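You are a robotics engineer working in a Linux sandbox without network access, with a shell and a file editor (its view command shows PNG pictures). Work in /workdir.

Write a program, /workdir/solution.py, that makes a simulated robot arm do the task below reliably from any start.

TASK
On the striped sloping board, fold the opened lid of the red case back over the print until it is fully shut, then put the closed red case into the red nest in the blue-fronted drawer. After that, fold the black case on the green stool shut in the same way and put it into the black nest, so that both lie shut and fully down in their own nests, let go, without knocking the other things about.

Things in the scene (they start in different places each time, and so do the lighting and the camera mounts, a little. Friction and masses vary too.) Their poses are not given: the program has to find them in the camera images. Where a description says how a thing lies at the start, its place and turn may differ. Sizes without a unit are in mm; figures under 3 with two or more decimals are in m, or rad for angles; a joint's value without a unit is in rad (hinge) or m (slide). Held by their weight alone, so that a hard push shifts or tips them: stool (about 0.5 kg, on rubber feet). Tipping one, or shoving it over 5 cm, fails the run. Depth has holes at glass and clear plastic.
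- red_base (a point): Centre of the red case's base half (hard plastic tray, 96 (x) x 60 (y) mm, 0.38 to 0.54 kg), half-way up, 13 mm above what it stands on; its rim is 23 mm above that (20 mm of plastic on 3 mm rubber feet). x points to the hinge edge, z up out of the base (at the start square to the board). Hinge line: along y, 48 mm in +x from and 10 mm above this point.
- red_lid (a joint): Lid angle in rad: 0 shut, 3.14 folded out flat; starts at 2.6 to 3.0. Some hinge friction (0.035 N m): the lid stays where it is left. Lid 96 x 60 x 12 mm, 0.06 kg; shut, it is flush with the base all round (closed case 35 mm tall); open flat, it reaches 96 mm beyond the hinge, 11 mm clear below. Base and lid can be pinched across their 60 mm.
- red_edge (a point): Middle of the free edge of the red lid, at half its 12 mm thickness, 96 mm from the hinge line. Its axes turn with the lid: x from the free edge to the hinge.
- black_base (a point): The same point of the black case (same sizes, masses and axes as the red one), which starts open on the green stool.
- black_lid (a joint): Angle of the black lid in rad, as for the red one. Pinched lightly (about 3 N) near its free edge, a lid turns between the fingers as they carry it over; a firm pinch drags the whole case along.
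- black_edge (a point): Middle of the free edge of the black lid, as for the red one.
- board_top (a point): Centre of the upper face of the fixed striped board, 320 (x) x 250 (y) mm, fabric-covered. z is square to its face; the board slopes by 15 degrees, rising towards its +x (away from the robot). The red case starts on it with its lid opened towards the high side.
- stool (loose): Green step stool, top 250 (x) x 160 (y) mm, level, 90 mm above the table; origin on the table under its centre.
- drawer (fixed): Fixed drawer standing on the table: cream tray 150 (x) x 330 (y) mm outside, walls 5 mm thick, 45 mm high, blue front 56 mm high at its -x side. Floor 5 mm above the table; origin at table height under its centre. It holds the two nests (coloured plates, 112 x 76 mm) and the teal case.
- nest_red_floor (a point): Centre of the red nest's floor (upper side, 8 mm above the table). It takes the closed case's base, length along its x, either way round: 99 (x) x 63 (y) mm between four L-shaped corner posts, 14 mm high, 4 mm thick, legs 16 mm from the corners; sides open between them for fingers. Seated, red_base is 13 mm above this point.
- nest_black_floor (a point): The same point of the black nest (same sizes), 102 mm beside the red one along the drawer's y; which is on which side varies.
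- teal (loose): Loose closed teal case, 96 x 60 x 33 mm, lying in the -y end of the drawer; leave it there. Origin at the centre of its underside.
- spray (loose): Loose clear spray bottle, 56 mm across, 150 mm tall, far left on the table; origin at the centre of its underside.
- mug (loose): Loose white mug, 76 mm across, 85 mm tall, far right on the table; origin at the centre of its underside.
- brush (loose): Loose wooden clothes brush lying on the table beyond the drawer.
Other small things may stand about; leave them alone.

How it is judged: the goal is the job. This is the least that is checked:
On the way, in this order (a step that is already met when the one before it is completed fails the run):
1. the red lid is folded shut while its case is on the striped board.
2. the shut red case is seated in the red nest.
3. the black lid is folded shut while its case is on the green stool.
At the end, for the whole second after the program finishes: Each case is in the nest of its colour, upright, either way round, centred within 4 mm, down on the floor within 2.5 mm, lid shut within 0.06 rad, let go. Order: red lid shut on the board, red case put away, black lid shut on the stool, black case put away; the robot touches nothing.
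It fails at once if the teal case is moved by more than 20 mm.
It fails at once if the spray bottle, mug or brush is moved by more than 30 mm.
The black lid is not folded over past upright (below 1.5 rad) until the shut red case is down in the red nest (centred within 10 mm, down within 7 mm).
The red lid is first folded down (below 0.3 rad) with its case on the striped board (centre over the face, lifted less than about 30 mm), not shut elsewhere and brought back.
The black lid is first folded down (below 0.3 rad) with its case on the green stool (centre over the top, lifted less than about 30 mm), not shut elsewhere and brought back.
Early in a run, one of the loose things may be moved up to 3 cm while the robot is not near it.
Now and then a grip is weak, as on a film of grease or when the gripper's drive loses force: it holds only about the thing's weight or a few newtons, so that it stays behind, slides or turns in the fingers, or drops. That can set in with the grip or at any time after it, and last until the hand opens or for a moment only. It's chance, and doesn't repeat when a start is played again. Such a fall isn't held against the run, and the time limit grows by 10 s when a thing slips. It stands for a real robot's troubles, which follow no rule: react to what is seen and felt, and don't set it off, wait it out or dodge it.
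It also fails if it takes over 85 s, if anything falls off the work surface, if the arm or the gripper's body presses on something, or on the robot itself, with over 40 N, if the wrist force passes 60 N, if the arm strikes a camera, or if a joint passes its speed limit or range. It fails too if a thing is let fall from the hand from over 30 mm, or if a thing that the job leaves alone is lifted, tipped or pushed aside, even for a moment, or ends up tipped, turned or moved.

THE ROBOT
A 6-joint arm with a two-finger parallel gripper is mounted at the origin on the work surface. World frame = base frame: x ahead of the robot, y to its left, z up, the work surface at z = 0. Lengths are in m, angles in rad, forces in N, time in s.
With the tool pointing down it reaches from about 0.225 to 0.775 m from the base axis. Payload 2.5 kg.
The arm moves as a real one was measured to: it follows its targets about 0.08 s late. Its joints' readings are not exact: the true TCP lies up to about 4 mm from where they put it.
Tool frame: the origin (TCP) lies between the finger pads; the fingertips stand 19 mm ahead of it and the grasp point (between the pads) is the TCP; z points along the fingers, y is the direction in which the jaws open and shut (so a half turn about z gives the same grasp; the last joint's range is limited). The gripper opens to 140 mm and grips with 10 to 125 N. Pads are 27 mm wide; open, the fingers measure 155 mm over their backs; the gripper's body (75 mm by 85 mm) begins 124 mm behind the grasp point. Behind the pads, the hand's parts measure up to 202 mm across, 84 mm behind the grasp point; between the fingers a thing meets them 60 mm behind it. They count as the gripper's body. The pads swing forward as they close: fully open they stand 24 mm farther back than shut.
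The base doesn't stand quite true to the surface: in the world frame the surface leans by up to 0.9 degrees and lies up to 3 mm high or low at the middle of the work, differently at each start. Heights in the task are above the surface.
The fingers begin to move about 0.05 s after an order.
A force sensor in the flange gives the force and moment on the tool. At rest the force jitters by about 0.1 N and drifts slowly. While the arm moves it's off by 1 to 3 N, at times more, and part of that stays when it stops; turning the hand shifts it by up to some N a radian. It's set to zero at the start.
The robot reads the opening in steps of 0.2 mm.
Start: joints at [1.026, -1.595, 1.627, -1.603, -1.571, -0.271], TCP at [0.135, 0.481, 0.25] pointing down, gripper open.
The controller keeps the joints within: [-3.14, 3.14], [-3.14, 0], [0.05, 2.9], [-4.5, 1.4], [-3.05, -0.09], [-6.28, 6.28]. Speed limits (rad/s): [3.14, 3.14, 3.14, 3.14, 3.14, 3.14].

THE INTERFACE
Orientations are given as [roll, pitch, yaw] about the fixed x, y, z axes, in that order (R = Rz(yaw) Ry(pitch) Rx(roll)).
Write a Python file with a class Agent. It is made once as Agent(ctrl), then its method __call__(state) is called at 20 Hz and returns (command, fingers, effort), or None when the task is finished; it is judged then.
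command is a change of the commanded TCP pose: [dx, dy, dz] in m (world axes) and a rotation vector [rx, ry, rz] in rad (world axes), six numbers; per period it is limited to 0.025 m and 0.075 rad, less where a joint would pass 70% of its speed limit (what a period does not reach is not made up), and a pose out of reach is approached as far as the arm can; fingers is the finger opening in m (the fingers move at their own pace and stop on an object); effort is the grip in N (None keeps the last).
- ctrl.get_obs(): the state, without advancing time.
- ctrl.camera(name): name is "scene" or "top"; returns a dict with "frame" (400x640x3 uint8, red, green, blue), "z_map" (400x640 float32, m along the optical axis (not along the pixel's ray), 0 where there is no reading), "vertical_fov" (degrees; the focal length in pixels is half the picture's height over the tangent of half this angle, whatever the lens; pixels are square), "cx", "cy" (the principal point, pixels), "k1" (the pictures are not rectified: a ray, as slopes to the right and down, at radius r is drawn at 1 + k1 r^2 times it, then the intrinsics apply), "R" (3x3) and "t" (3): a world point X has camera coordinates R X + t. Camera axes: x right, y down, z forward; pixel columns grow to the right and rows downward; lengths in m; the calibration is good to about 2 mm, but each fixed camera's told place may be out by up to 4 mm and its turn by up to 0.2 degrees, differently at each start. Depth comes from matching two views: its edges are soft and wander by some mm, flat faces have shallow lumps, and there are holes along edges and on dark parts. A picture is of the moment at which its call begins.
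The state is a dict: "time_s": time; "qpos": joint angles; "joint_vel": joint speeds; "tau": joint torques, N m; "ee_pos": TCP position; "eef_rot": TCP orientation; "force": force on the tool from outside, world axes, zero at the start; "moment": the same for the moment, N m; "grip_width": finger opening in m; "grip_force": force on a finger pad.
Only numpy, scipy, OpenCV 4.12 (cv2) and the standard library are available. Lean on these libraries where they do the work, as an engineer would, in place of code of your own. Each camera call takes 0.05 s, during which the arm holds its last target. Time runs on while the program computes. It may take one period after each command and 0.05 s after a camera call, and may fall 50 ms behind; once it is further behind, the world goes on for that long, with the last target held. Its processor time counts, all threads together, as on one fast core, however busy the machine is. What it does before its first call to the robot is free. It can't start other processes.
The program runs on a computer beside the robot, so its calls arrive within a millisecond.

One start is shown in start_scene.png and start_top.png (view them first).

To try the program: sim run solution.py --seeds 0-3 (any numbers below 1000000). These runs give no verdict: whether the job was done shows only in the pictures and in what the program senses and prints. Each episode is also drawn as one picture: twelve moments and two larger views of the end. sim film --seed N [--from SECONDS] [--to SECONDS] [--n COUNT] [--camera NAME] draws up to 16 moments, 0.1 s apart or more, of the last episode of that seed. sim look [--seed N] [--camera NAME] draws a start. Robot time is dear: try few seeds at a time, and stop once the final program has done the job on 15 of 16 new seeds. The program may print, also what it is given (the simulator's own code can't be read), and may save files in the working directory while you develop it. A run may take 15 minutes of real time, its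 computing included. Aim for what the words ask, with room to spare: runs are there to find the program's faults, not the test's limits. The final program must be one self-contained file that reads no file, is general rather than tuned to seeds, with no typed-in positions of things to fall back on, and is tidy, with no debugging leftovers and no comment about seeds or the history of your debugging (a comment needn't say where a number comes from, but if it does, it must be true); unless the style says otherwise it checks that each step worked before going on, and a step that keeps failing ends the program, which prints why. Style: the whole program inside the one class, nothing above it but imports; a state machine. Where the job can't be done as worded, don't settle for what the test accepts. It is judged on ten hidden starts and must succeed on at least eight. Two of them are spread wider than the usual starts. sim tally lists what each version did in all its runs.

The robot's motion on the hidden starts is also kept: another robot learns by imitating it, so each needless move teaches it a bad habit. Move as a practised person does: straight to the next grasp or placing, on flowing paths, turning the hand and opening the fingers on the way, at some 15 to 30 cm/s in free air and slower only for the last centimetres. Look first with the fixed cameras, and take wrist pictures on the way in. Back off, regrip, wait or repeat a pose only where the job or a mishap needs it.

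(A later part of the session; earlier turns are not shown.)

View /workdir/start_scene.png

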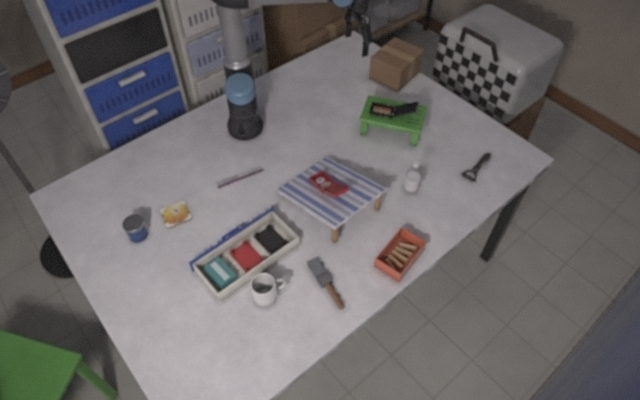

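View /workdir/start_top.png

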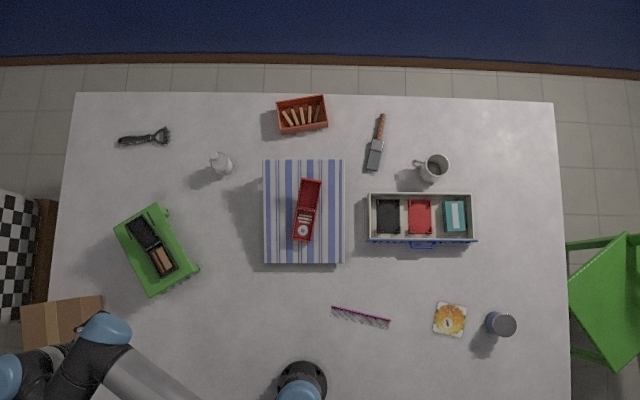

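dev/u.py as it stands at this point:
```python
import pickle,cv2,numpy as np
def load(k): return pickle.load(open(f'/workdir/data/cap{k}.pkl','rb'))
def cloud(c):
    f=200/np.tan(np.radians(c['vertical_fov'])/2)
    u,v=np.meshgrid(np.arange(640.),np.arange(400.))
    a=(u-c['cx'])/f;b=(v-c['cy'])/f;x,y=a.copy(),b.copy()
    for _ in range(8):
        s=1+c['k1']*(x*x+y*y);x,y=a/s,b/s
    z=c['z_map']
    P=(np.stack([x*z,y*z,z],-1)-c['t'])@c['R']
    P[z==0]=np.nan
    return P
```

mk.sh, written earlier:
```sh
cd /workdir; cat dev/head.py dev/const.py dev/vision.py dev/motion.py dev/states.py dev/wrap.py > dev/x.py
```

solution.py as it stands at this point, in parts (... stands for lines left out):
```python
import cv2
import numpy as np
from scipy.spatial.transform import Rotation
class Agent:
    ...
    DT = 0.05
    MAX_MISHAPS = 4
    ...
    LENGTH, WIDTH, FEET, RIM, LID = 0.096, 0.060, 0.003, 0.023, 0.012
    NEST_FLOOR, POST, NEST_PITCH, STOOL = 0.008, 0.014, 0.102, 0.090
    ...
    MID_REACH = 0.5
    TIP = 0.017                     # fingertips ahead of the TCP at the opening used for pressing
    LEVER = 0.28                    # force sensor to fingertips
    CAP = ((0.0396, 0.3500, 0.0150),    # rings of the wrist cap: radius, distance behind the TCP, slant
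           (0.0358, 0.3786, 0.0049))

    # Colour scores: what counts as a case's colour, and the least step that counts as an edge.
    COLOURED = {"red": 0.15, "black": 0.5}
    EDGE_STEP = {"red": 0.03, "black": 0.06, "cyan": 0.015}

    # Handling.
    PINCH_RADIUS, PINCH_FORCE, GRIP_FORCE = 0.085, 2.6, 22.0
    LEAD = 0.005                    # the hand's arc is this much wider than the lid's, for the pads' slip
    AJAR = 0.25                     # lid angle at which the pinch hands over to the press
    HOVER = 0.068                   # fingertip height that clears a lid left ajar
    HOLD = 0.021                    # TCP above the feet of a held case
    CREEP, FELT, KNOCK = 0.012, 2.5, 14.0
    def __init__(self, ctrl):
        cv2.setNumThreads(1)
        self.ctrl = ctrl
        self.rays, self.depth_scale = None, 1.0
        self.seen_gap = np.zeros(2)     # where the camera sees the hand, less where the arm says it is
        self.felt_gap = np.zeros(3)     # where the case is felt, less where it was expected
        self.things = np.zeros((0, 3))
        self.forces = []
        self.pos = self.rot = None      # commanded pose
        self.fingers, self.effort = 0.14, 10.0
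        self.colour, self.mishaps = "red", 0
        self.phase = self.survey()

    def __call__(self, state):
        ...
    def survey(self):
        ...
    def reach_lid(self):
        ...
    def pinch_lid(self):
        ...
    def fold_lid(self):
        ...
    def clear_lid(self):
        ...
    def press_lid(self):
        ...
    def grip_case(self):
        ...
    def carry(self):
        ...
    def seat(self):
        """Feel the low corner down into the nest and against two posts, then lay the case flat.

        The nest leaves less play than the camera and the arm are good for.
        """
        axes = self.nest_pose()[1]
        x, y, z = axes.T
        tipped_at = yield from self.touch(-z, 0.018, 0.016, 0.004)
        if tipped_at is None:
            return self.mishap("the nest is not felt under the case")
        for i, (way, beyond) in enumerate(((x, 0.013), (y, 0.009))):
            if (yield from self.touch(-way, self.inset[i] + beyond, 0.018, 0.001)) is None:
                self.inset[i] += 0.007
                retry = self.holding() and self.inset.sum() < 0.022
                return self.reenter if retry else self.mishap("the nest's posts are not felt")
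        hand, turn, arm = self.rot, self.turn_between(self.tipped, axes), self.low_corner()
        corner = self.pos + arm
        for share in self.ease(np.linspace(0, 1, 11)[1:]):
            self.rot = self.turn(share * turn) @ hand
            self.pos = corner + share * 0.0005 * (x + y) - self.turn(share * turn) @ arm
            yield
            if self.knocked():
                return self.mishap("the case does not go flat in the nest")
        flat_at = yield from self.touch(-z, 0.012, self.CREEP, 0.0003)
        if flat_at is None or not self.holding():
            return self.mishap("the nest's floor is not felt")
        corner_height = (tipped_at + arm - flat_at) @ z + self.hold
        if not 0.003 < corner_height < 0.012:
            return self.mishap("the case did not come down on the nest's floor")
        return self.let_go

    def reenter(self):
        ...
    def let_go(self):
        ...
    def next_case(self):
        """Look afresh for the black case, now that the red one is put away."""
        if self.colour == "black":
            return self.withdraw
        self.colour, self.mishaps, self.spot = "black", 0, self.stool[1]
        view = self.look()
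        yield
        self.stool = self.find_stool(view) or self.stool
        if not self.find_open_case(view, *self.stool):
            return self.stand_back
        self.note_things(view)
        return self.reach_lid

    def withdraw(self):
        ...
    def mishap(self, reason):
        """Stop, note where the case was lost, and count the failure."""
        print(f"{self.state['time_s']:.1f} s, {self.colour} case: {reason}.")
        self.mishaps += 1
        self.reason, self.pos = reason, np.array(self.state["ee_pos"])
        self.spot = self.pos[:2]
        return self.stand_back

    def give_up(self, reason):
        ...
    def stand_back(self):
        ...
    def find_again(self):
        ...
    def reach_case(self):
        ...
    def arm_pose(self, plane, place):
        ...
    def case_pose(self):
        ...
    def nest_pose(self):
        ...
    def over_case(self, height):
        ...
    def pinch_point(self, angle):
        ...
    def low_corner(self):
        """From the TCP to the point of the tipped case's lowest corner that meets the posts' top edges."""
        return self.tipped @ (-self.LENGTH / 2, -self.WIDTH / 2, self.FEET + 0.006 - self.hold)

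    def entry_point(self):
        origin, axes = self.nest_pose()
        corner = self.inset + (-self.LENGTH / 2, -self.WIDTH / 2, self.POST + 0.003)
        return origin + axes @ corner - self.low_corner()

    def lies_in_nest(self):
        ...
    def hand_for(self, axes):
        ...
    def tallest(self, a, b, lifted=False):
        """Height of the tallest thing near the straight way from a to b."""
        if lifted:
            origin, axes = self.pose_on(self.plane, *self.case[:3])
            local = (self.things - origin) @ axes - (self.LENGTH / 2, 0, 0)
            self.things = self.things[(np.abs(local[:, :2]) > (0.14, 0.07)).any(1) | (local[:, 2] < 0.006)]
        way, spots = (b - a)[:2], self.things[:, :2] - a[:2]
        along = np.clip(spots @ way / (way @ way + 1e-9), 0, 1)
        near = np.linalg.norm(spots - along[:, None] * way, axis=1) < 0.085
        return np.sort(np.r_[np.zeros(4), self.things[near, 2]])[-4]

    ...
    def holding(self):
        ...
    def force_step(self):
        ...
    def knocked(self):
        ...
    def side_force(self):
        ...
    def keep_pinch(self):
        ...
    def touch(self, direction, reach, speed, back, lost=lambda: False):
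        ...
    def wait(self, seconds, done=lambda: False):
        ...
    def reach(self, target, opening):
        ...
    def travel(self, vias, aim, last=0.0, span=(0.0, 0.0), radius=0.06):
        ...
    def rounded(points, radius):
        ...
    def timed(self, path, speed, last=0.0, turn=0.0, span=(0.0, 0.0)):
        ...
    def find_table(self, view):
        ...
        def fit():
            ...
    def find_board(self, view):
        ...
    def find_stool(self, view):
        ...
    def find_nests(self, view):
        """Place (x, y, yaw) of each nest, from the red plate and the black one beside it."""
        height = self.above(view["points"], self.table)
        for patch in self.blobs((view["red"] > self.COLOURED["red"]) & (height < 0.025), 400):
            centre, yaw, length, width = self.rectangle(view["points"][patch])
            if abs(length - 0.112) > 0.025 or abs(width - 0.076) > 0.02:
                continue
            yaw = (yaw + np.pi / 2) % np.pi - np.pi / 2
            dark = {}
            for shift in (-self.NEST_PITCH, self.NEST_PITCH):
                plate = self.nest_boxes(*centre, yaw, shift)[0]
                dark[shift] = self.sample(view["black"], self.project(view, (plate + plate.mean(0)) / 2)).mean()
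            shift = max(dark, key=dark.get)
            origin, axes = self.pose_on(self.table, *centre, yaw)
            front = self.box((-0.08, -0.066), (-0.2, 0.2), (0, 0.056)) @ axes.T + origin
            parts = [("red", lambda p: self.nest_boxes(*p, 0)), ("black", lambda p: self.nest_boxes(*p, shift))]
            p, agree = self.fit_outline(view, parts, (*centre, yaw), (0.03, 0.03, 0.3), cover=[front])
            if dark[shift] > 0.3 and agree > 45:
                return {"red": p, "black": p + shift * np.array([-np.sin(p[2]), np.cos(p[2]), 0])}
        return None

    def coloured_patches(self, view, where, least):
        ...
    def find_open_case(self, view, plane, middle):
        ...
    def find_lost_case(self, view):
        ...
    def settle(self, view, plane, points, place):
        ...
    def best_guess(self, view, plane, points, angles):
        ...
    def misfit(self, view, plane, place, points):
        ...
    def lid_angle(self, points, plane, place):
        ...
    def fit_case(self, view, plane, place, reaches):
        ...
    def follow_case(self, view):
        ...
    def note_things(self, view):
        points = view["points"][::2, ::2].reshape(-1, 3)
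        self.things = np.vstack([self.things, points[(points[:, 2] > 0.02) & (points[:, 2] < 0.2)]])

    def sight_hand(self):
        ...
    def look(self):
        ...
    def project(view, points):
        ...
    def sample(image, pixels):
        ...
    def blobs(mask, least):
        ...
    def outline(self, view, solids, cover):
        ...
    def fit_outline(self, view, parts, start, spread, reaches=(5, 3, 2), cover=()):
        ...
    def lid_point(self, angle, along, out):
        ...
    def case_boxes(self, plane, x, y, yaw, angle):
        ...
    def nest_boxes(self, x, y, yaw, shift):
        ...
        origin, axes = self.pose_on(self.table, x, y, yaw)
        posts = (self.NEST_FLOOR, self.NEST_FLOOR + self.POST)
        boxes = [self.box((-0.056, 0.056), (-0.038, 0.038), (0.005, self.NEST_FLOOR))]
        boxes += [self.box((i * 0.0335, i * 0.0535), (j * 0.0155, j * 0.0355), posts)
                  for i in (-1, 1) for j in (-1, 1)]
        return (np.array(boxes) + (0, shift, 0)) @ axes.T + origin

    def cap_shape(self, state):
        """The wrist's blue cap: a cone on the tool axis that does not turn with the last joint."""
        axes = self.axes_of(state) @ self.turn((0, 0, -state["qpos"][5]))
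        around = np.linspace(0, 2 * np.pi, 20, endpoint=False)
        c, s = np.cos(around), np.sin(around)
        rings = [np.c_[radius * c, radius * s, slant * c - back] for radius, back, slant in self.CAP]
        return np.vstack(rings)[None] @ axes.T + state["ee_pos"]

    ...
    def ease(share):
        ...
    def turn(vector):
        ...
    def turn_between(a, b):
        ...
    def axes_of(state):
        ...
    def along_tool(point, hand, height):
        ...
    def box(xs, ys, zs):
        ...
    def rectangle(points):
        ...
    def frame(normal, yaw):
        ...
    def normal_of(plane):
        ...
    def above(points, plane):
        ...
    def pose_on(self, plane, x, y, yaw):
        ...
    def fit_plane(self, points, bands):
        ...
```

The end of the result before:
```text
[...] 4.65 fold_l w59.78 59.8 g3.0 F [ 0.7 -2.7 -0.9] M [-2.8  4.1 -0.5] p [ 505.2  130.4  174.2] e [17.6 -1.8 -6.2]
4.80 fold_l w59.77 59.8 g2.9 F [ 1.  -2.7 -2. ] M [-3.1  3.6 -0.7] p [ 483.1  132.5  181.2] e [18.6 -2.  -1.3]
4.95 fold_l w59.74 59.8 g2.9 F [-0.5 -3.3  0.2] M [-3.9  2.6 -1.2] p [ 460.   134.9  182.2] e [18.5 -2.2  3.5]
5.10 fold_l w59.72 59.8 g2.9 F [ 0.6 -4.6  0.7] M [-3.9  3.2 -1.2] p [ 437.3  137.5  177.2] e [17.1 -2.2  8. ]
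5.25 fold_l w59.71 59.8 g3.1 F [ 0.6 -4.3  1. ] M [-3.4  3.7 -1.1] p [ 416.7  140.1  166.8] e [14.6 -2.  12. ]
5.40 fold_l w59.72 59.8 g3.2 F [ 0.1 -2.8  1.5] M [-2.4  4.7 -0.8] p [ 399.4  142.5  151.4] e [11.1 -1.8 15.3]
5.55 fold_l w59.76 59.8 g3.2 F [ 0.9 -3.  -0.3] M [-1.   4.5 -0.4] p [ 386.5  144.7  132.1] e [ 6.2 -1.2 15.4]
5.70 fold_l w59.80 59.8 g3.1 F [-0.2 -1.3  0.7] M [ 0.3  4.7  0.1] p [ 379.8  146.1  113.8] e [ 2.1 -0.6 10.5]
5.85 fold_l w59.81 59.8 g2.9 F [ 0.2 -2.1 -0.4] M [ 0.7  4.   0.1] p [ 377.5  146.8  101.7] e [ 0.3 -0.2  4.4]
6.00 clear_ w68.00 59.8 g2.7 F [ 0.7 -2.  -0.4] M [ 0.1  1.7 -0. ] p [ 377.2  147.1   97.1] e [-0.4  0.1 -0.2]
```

```bash
cd /workdir; python3 - <<'E'
s=open('solution.py').read()
i=s.index("            origin, axes = self.pose_on(self.table, *centre, yaw)\n            front");j=s.index("            if dark[shift] > 0.3")
s=s[:i]+'''            front = lambda p: self.drawer_front(*p, min(shift, 0))
            (_, _, yaw), _ = self.fit_outline(view, [("blue", front)], (*centre, yaw), (0.02, 0.001, 0.2), (8, 4, 2, 2))
            parts = [("red", lambda p: self.nest_boxes(*p, 0)), ("black", lambda p: self.nest_boxes(*p, shift))]
            p, agree = self.fit_outline(view, parts, (*centre, yaw), (0.03, 0.03, 0.002), cover=front((*centre, yaw)))
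'''+s[j:]
s=s.replace('''    def cap_shape''','''    def drawer_front(self, x, y, yaw, shift):
        """The blue front of the drawer whose middle lies shift to the left of the given place."""
        origin, axes = self.pose_on(self.table, x, y, yaw)
        return (self.box((-0.08, -0.072), (-0.165, 0.165), (0, 0.056))[None] + (0, shift, 0)) @ axes.T + origin

    def cap_shape''')
s=s.replace('"cyan": 0.015}','"cyan": 0.015, "blue": 0.03}')
s=s.replace('''from the red plate and the black one beside it."""''','''from the two plates, with the heading of the drawer's long front."""''')
s=s.replace("self.FEET + 0.006 - self.hold","self.FEET + 0.0085 - self.hold").replace("self.POST + 0.003)","self.POST + 0.0055)").replace("0.003 < corner_height < 0.012","0.006 < corner_height < 0.0145")
s=s.replace("np.linspace(0, 1, 11)[1:]","np.linspace(0, 1, 13)[1:]")
s=s.replace('''            return self.stand_back
        self.note_things(view)
        return self.reach_lid''','''            return self.stand_back
        return self.reach_lid''')
s=s.replace("        self.things = np.zeros((0, 3))\n","")
s=s.replace('''        points = view["points"][::2, ::2].reshape(-1, 3)
        self.things = np.vstack([self.things, points[(points[:, 2] > 0.02) & (points[:, 2] < 0.2)]])''','''        """Keep the points of all that stands on the table, without the arm and its blurred edges."""
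        z = view["points"][..., 2]
        arm = cv2.dilate((z > 0.22).astype(np.uint8), np.ones((9, 9)))
        self.things = view["points"][::2, ::2][((z > 0.02) & (arm == 0))[::2, ::2]]''')
s=s.replace("axis=1) < 0.085","axis=1) < 0.11")
open('solution.py','w').write(s)
E
cat > dev/v7.py <<'E'
import sys,time;sys.path[:0]=['dev','.']
from u import *
from solution import *
np.set_printoptions(precision=4,suppress=True,linewidth=200)
class C:
    def camera(s,n): return s.v
T=[]
for k in range(12):
  out=[]
  for i in range(4):
    a=Agent(C());a.ctrl.v=load(k)['cams'][i]['top'];v=a.look();a.find_table(v);L=[]
    def fo(*x,**kw):
        r=Agent.fit_outline(a,*x,**kw);L.append((r,x));return r
    a.fit_outline=fo;n=a.find_nests(v);x=L[-1][1]
    free=Agent.fit_outline(a,v,x[1],x[2],(.03,.03,.3))[0]
    out.append((L[-2][0][0][2],n['red'][2],free[2]))
  print(k,np.degrees(out).T.round(2).tolist(),L[-2][0][1],L[-1][0][1],(L[-2][0][0]-n['red'])[0].round(4))
  bx=L[-2][1][1][0][1](L[-2][0][0]);c0=a.project(v,bx).reshape(-1,2).mean(0).astype(int)-(0,15);S=4
  im=cv2.convertScaleAbs(cv2.resize(v['frame'][c0[1]-40:c0[1]+40,c0[0]-70:c0[0]+70,::-1],None,fx=S,fy=S,interpolation=cv2.INTER_CUBIC),alpha=1.4)
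  w,_=a.outline(v,bx,())
  for z in a.project(v,w@bx.reshape(-1,3)): cv2.circle(im,tuple(((z-c0+(70.5,40.5))*S).astype(int).tolist()),1,(0,255,255),-1)
  T.append(im)
cv2.imwrite('pics/front.png',np.vstack([np.hstack(T[i:i+3]) for i in range(0,12,3)]))
E
python3 dev/v7.py
```

View /workdir/pics/front.png

```text
0 [[-1.61, -1.61, -1.51, -1.6], [-1.59, -1.59, -1.51, -1.58], [-1.12, -1.27, -1.31, -1.28]] 88 116 -0.0038
1 [[1.67, 1.7, 1.7, 1.73], [1.67, 1.68, 1.69, 1.71], [1.55, 1.42, 1.44, 1.53]] 93 134 -0.0053
2 [[-3.57, -3.66, -3.66, -3.63], [-3.52, -3.6, -3.6, -3.57], [-2.14, -2.24, -2.08, -2.28]] 93 114 -0.005
3 [[-3.89, -4.0, -3.97, -4.08], [-3.88, -3.99, -3.95, -4.06], [-2.98, -3.54, -3.37, -3.48]] 92 103 -0.007
4 [[-5.54, -5.54, -5.65, -5.6], [-5.55, -5.55, -5.65, -5.6], [-5.68, -5.82, -5.71, -5.63]] 87 120 -0.0034
5 [[2.6, 2.51, 2.52, 2.56], [2.54, 2.45, 2.46, 2.51], [0.94, 1.02, 0.84, 0.95]] 83 101 -0.0061
6 [[-7.83, -7.9, -7.82, -7.8], [-7.8, -7.88, -7.8, -7.79], [-7.19, -7.13, -7.21, -7.31]] 90 104 -0.0044
7 [[-4.7, -4.78, -4.74, -4.72], [-4.72, -4.78, -4.76, -4.74], [-4.86, -4.88, -4.98, -5.11]] 95 133 -0.0047
8 [[-1.12, -1.09, -1.22, -1.2], [-1.1, -1.07, -1.2, -1.17], [-0.76, -0.88, -0.76, -0.83]] 58 134 -0.0059
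9 [[0.83, 0.87, 0.91, 0.85], [0.79, 0.84, 0.86, 0.82], [0.15, 0.16, 0.1, 0.26]] 95 126 -0.0054
10 [[3.93, 4.01, 3.96, 3.97], [3.97, 4.05, 4.01, 4.01], [4.86, 4.73, 4.79, 4.62]] 93 130 -0.0046
11 [[6.76, 6.73, 6.75, 6.76], [6.8, 6.76, 6.79, 6.8], [7.38, 7.22, 7.16, 7.39]] 88 131 -0.0048
```

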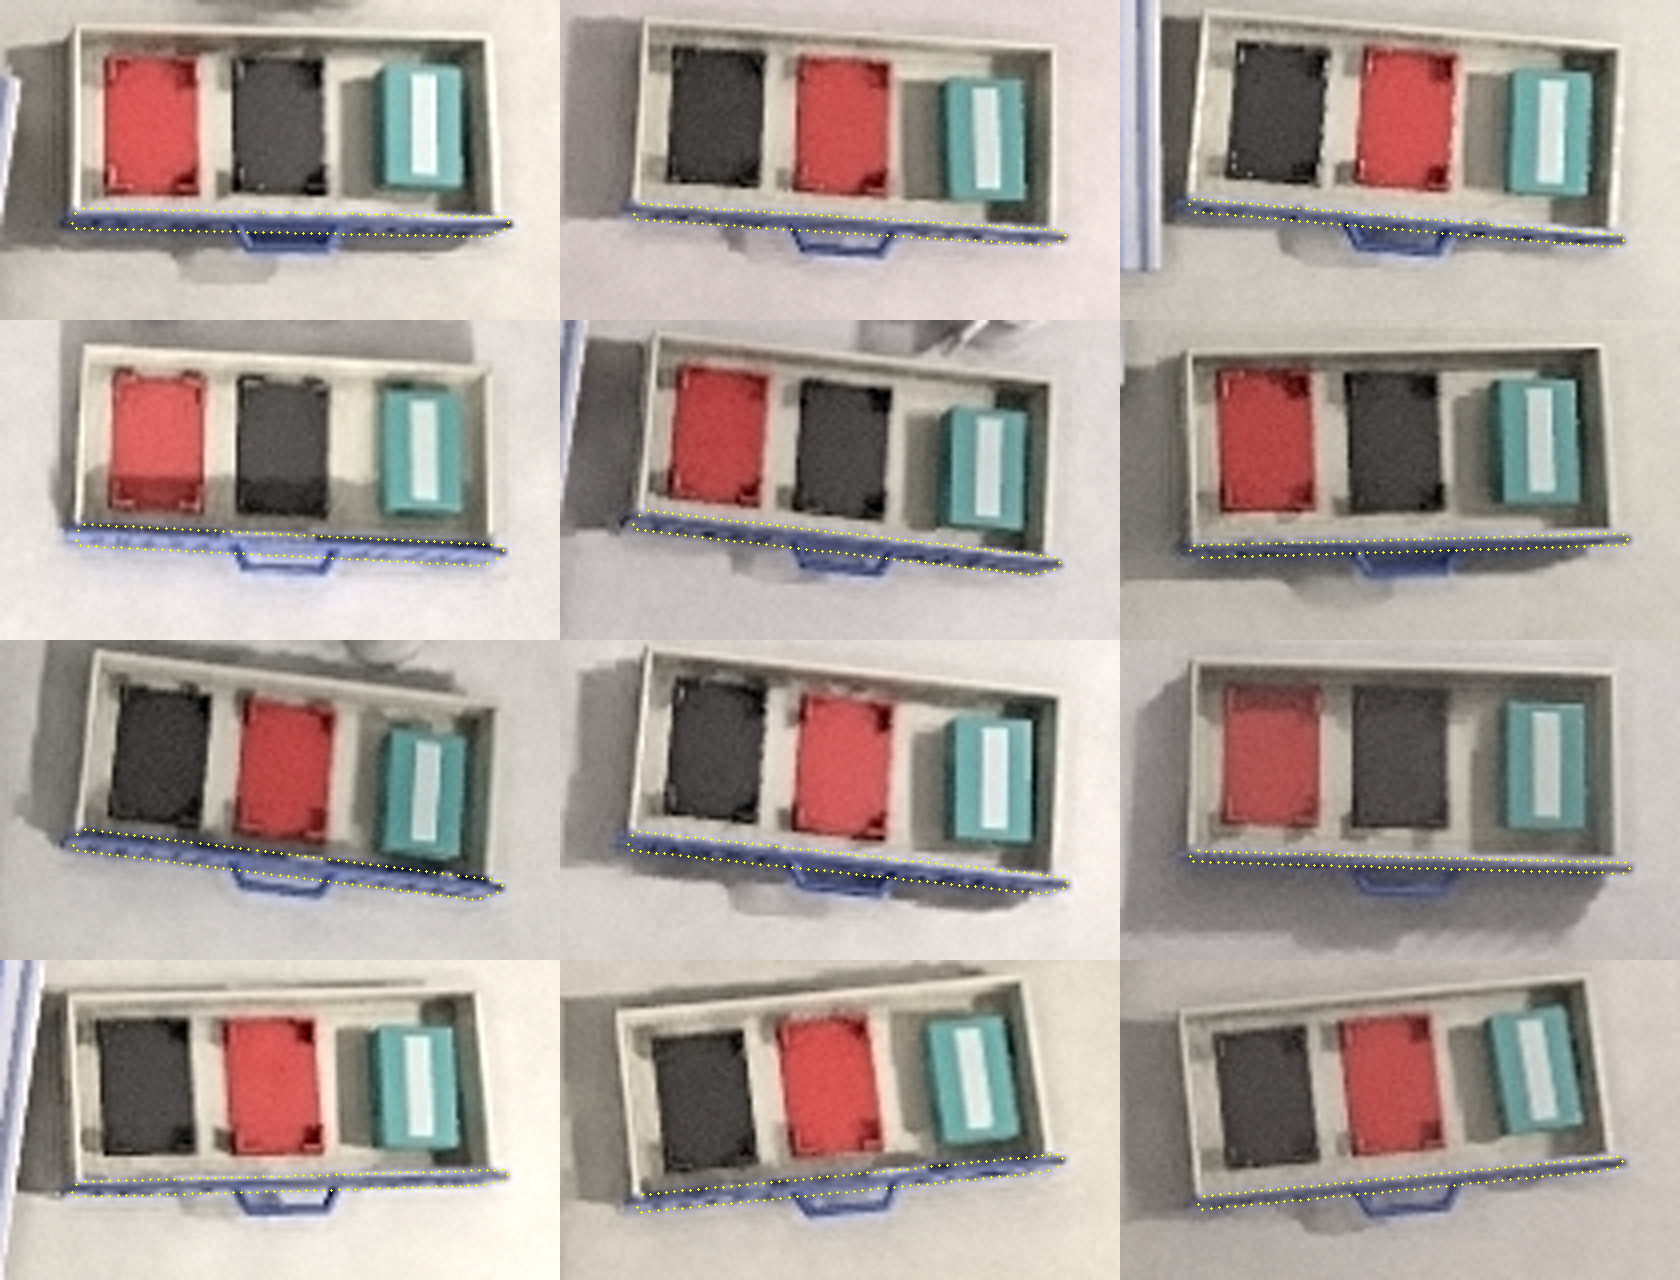

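```bash
cd /workdir; sed -i 's/self.box((-0.08, -0.072), (-0.165, 0.165)/self.box((-0.083, -0.075), (-0.17, 0.17)/' solution.py; cat > dev/v8.py <<'E'
import sys,time;sys.path[:0]=['dev','.']
from u import *
from solution import *
class C:
    def camera(s,n): return s.v
for k in range(12):
    a=Agent(C());a.ctrl.v=load(k)['cams'][0]['top'];v=a.look();a.find_table(v);n=a.find_nests(v)
    c=min(n.values(),key=lambda p:p[1]);g=cv2.cvtColor(v['frame'],cv2.COLOR_RGB2GRAY).astype('f4');out=[]
    for x0,z in((.0725,.045),(-.075,.05)):
        S=[];D=np.linspace(-.04,.04,81)
        for d in D:
            o,A=a.pose_on(a.table,c[0],c[1],c[2]+d);X,Y=np.meshgrid(np.linspace(-.014,.014,29)+x0,np.linspace(-.15,.15,100))
            pr=a.sample(g,a.project(v,np.dstack([X,Y,X*0+z])@A.T+o)).mean(0);S.append((np.diff(pr)**2*np.hanning(28)).sum())
        out.append(np.degrees(D[np.argmax(S)]).round(2))
    print(k,np.degrees(c[2]).round(2),out)
E
python3 dev/v8.py
```

```text
0 -1.59 [np.float64(-0.06), np.float64(-0.4)]
1 1.69 [np.float64(-0.11), np.float64(-0.34)]
2 -3.61 [np.float64(-0.11), np.float64(-0.23)]
3 -3.91 [np.float64(-0.17), np.float64(-0.23)]
4 -5.5 [np.float64(0.0), np.float64(-0.46)]
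5 2.45 [np.float64(-0.23), np.float64(-0.63)]
6 -7.77 [np.float64(0.0), np.float64(0.11)]
7 -4.76 [np.float64(-0.17), np.float64(-0.4)]
8 -1.18 [np.float64(0.06), np.float64(-0.4)]
9 0.82 [np.float64(-0.06), np.float64(-0.17)]
10 3.98 [np.float64(0.06), np.float64(2.29)]
11 6.75 [np.float64(-0.06), np.float64(-0.11)]
```

```bash
cd /workdir; sh dev/mk.sh; sim run dev/x.py --seeds 3-10
```

```text
seed 3: ran (34.05 s)
  peaks (forces smoothed over 0.04 s; joint_speed as a share of its limit): {'wrist_N': 20.91, 'joint_speed': 0.29}
  printed:
      15.1 red [0.435, 0.143, 6.161, 2.899] gap[ 1.9 -0.3] felt[0. 0. 0.] felt[ 0.  -0.8 -2.2] gap[ 2.4 -3.5] z6.8 x0.9 y-2.6 z-3.6
      31.9 black [0.407, 0.432, 0.056, 2.946] gap[ 2.4 -1.6] felt[0. 0. 0.] felt[-0.  -0.1 -1.7] gap[ 2.5 -2.8] z8.3 x-5.4 y-2.7 z-2.9
    Both cases are shut and in their nests.
    tag 64019
seed 4: ran (63.9 s)
  peaks (forces smoothed over 0.04 s; joint_speed as a share of its limit): {'wrist_N': 30.02, 'joint_speed': 0.5}
  printed:
      13.9 red [0.551, 0.151, 6.008, 2.65] gap[-1.4 -2.7] felt[-0.  -3.2  0. ] felt[-0.  -4.6  5. ] gap[-2.9  0.5] z13.8 x2.7 y1.1 z3.6
      followed [-3.4 25.5 -8.5  1.7]
    19.7 s, black case: the lid is not between the fingers.
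      19.7 black [0.379, 0.46, 0.221, 2.658] gap[-0.7 -2.2] felt[0. 0. 0.]
      followed [-4.4 26.5 64.6 -0.2]
    27.2 s, black case: the lid slipped out of the fingers.
      27.2 black [0.378, 0.46, 0.254, 2.908] gap[-0.2 -1.9] felt[0. 0. 0.]
      followed [ -3.   28.4 -20.1   0.2]
    34.4 s, black case: the lid slipped out of the fingers.
      34.4 black [0.379, 0.46, 0.262, 3.09] gap[-0.4 -2. ] felt[0. 0. 0.]
      followed [ -3.   30.  -73.8   0.3]
    41.5 s, black case: the lid slipped out of the fingers.
      41.5 black [0.381, 0.467, 0.302, 3.092] gap[-0.2 -2.2] felt[0. 0. 0.]
      61.7 black [0.385, 0.443, 0.447, 3.099] gap[ 0.5 -2.3] felt[-0. -4. -0.] felt[-0.  -5.2  4.1] gap[-4.1 -2.6] z14.7 x0.7 y-2.6 z3.4
    Both cases are shut and in their nests.
    tag 79515
seed 5: ran (47.25 s)
  peaks (forces smoothed over 0.04 s; joint_speed as a share of its limit): {'wrist_N': 13.78, 'joint_speed': 0.24}
  printed:
      15.1 red [0.532, 0.025, 6.02, 2.767] gap[-0.8 -0.6] felt[ 0.  -1.7 -0. ] felt[ 0.  -3.6  0.7] gap[-1.6 -0.2] z11.3 x0.9 y-2.7 z0.6
    30.4 s, black case: the case does not go flat in the nest.
      30.4 black [0.394, 0.414, 5.964, 2.78] gap[ 0.5 -1.2] felt[0. 0. 0.] felt[-0.  -1.7  0.1] gap[-1.8 -0.3] z11.6 x4.8 y2.7
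      45.0 black [0.623, -0.228, 3.005, 0.001] gap[-1.6 -0.5] felt[0.  0.  1.6] gap[-2.5  0.2] z16.3 x3.8 y-2.3 z2.5
    Both cases are shut and in their nests.
    tag 18697
seed 6: ran (32.3 s)
  peaks (forces smoothed over 0.04 s; joint_speed as a share of its limit): {'wrist_N': 11.71, 'joint_speed': 0.28}
  printed:
      14.1 red [0.475, 0.158, 6.181, 2.927] gap[-1.5  0. ] felt[-0.  -2.5  0. ] felt[-0.  -2.3  4.3] gap[ 2.2 -3.3] z13.2 x1.2 y-1.9 z2.6
      30.1 black [0.452, 0.468, 3.777, 2.59] gap[-2.2 -1.9] felt[ 0.   2.5 -0. ] felt[0.  3.  5.5] gap[-0.2 -1. ] z13.8 x-1.9 y0.9 z2.5
    Both cases are shut and in their nests.
    tag 02295
seed 7: ran (39.4 s)
  peaks (forces smoothed over 0.04 s; joint_speed as a share of its limit): {'wrist_N': 10.98, 'joint_speed': 0.21}
  printed:
      14.5 red [0.542, 0.041, 6.203, 2.679] gap[-3.3 -2.1] felt[-0.  -3.2 -0. ] felt[-0.  -2.9  2.5] gap[-0.5 -0.8] z12.4 x1.8 y-0.5 z1.8
    29.3 s, black case: the case does not go flat in the nest.
      29.3 black [0.482, 0.338, 3.633, 2.896] gap[-2. -3.] felt[0.  5.5 0. ] felt[0.  3.3 2.1] gap[ 0.3 -1.2] z13.0 x-1.1 y-2.5
      37.2 black [0.547, -0.219, 3.036, -0.0] gap[-2.2 -1.9] felt[0.  0.  0.9]
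    Both cases are shut and in their nests.
    tag 23402
seed 8: ran (33.2 s)
  peaks (forces smoothed over 0.04 s; joint_speed as a share of its limit): {'wrist_N': 13.82, 'joint_speed': 0.56}
  printed:
      14.6 red [0.571, 0.026, 0.022, 2.787] gap[ 1.3 -2. ] felt[0. 0. 0.] felt[-0.  -1.2  0.8] gap[ 3.2 -3.1] z13.2 x7.2 y-2.8 z0.2
      31.0 black [0.509, 0.331, 4.824, 2.885] gap[ 3.  -2.2] felt[0. 0. 0.] felt[0.  1.6 0.2] gap[ 1.3 -3.2] z11.6 x-9.1 y-2.6 z0.4
    Both cases are shut and in their nests.
    tag 37390
seed 9: ran (33.45 s)
  peaks (forces smoothed over 0.04 s; joint_speed as a share of its limit): {'wrist_N': 14.48, 'joint_speed': 0.46}
  printed:
      14.8 red [0.469, 0.155, 0.253, 2.894] gap[6.5 1.9] felt[ 0.  -1.1  0. ] felt[ 0.  -1.2  0.2] gap[5.1 0.7] z9.9 x0.1 y-1.5 z-0.1
      31.2 black [0.433, 0.44, 5.2, 2.721] gap[7.2 0.6] felt[0. 0. 0.] felt[0.  1.1 0.3] gap[6.5 1.5] z10.8 x-5.5 y-1.5 z0.1
    Both cases are shut and in their nests.
    tag 06258
seed 10: ran (32.9 s)
  peaks (forces smoothed over 0.04 s; joint_speed as a share of its limit): {'wrist_N': 16.09, 'joint_speed': 0.25}
  printed:
      14.4 red [0.531, 0.1, 0.028, 2.747] gap[ 2.7 -1.9] felt[ 0.  -1.7  0. ] felt[ 0.  -1.7  2.7] gap[ 1.5 -3.1] z15.5 x1.7 y-3.6 z2.8
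      30.7 black [0.416, 0.483, 4.272, 2.793] gap[ 3.3 -1.7] felt[ 0.   3.2 -0. ] felt[0.  3.8 2. ] gap[ 1.5 -3. ] z13.1 x-0.8 y-3.5 z2.7
    Both cases are shut and in their nests.
    tag 04552
seed 3 drawn, picture: /workdir/pics/film_35_3.png
seed 4 drawn, picture: /workdir/pics/film_35_4.png
seed 5 drawn, picture: /workdir/pics/film_35_5.png
seed 6 drawn, picture: /workdir/pics/film_35_6.png
seed 7 drawn, picture: /workdir/pics/film_35_7.png
seed 8 drawn, picture: /workdir/pics/film_35_8.png
seed 9 drawn, picture: /workdir/pics/film_35_9.png
seed 10 drawn, picture: /workdir/pics/film_35_10.png
8 run
```

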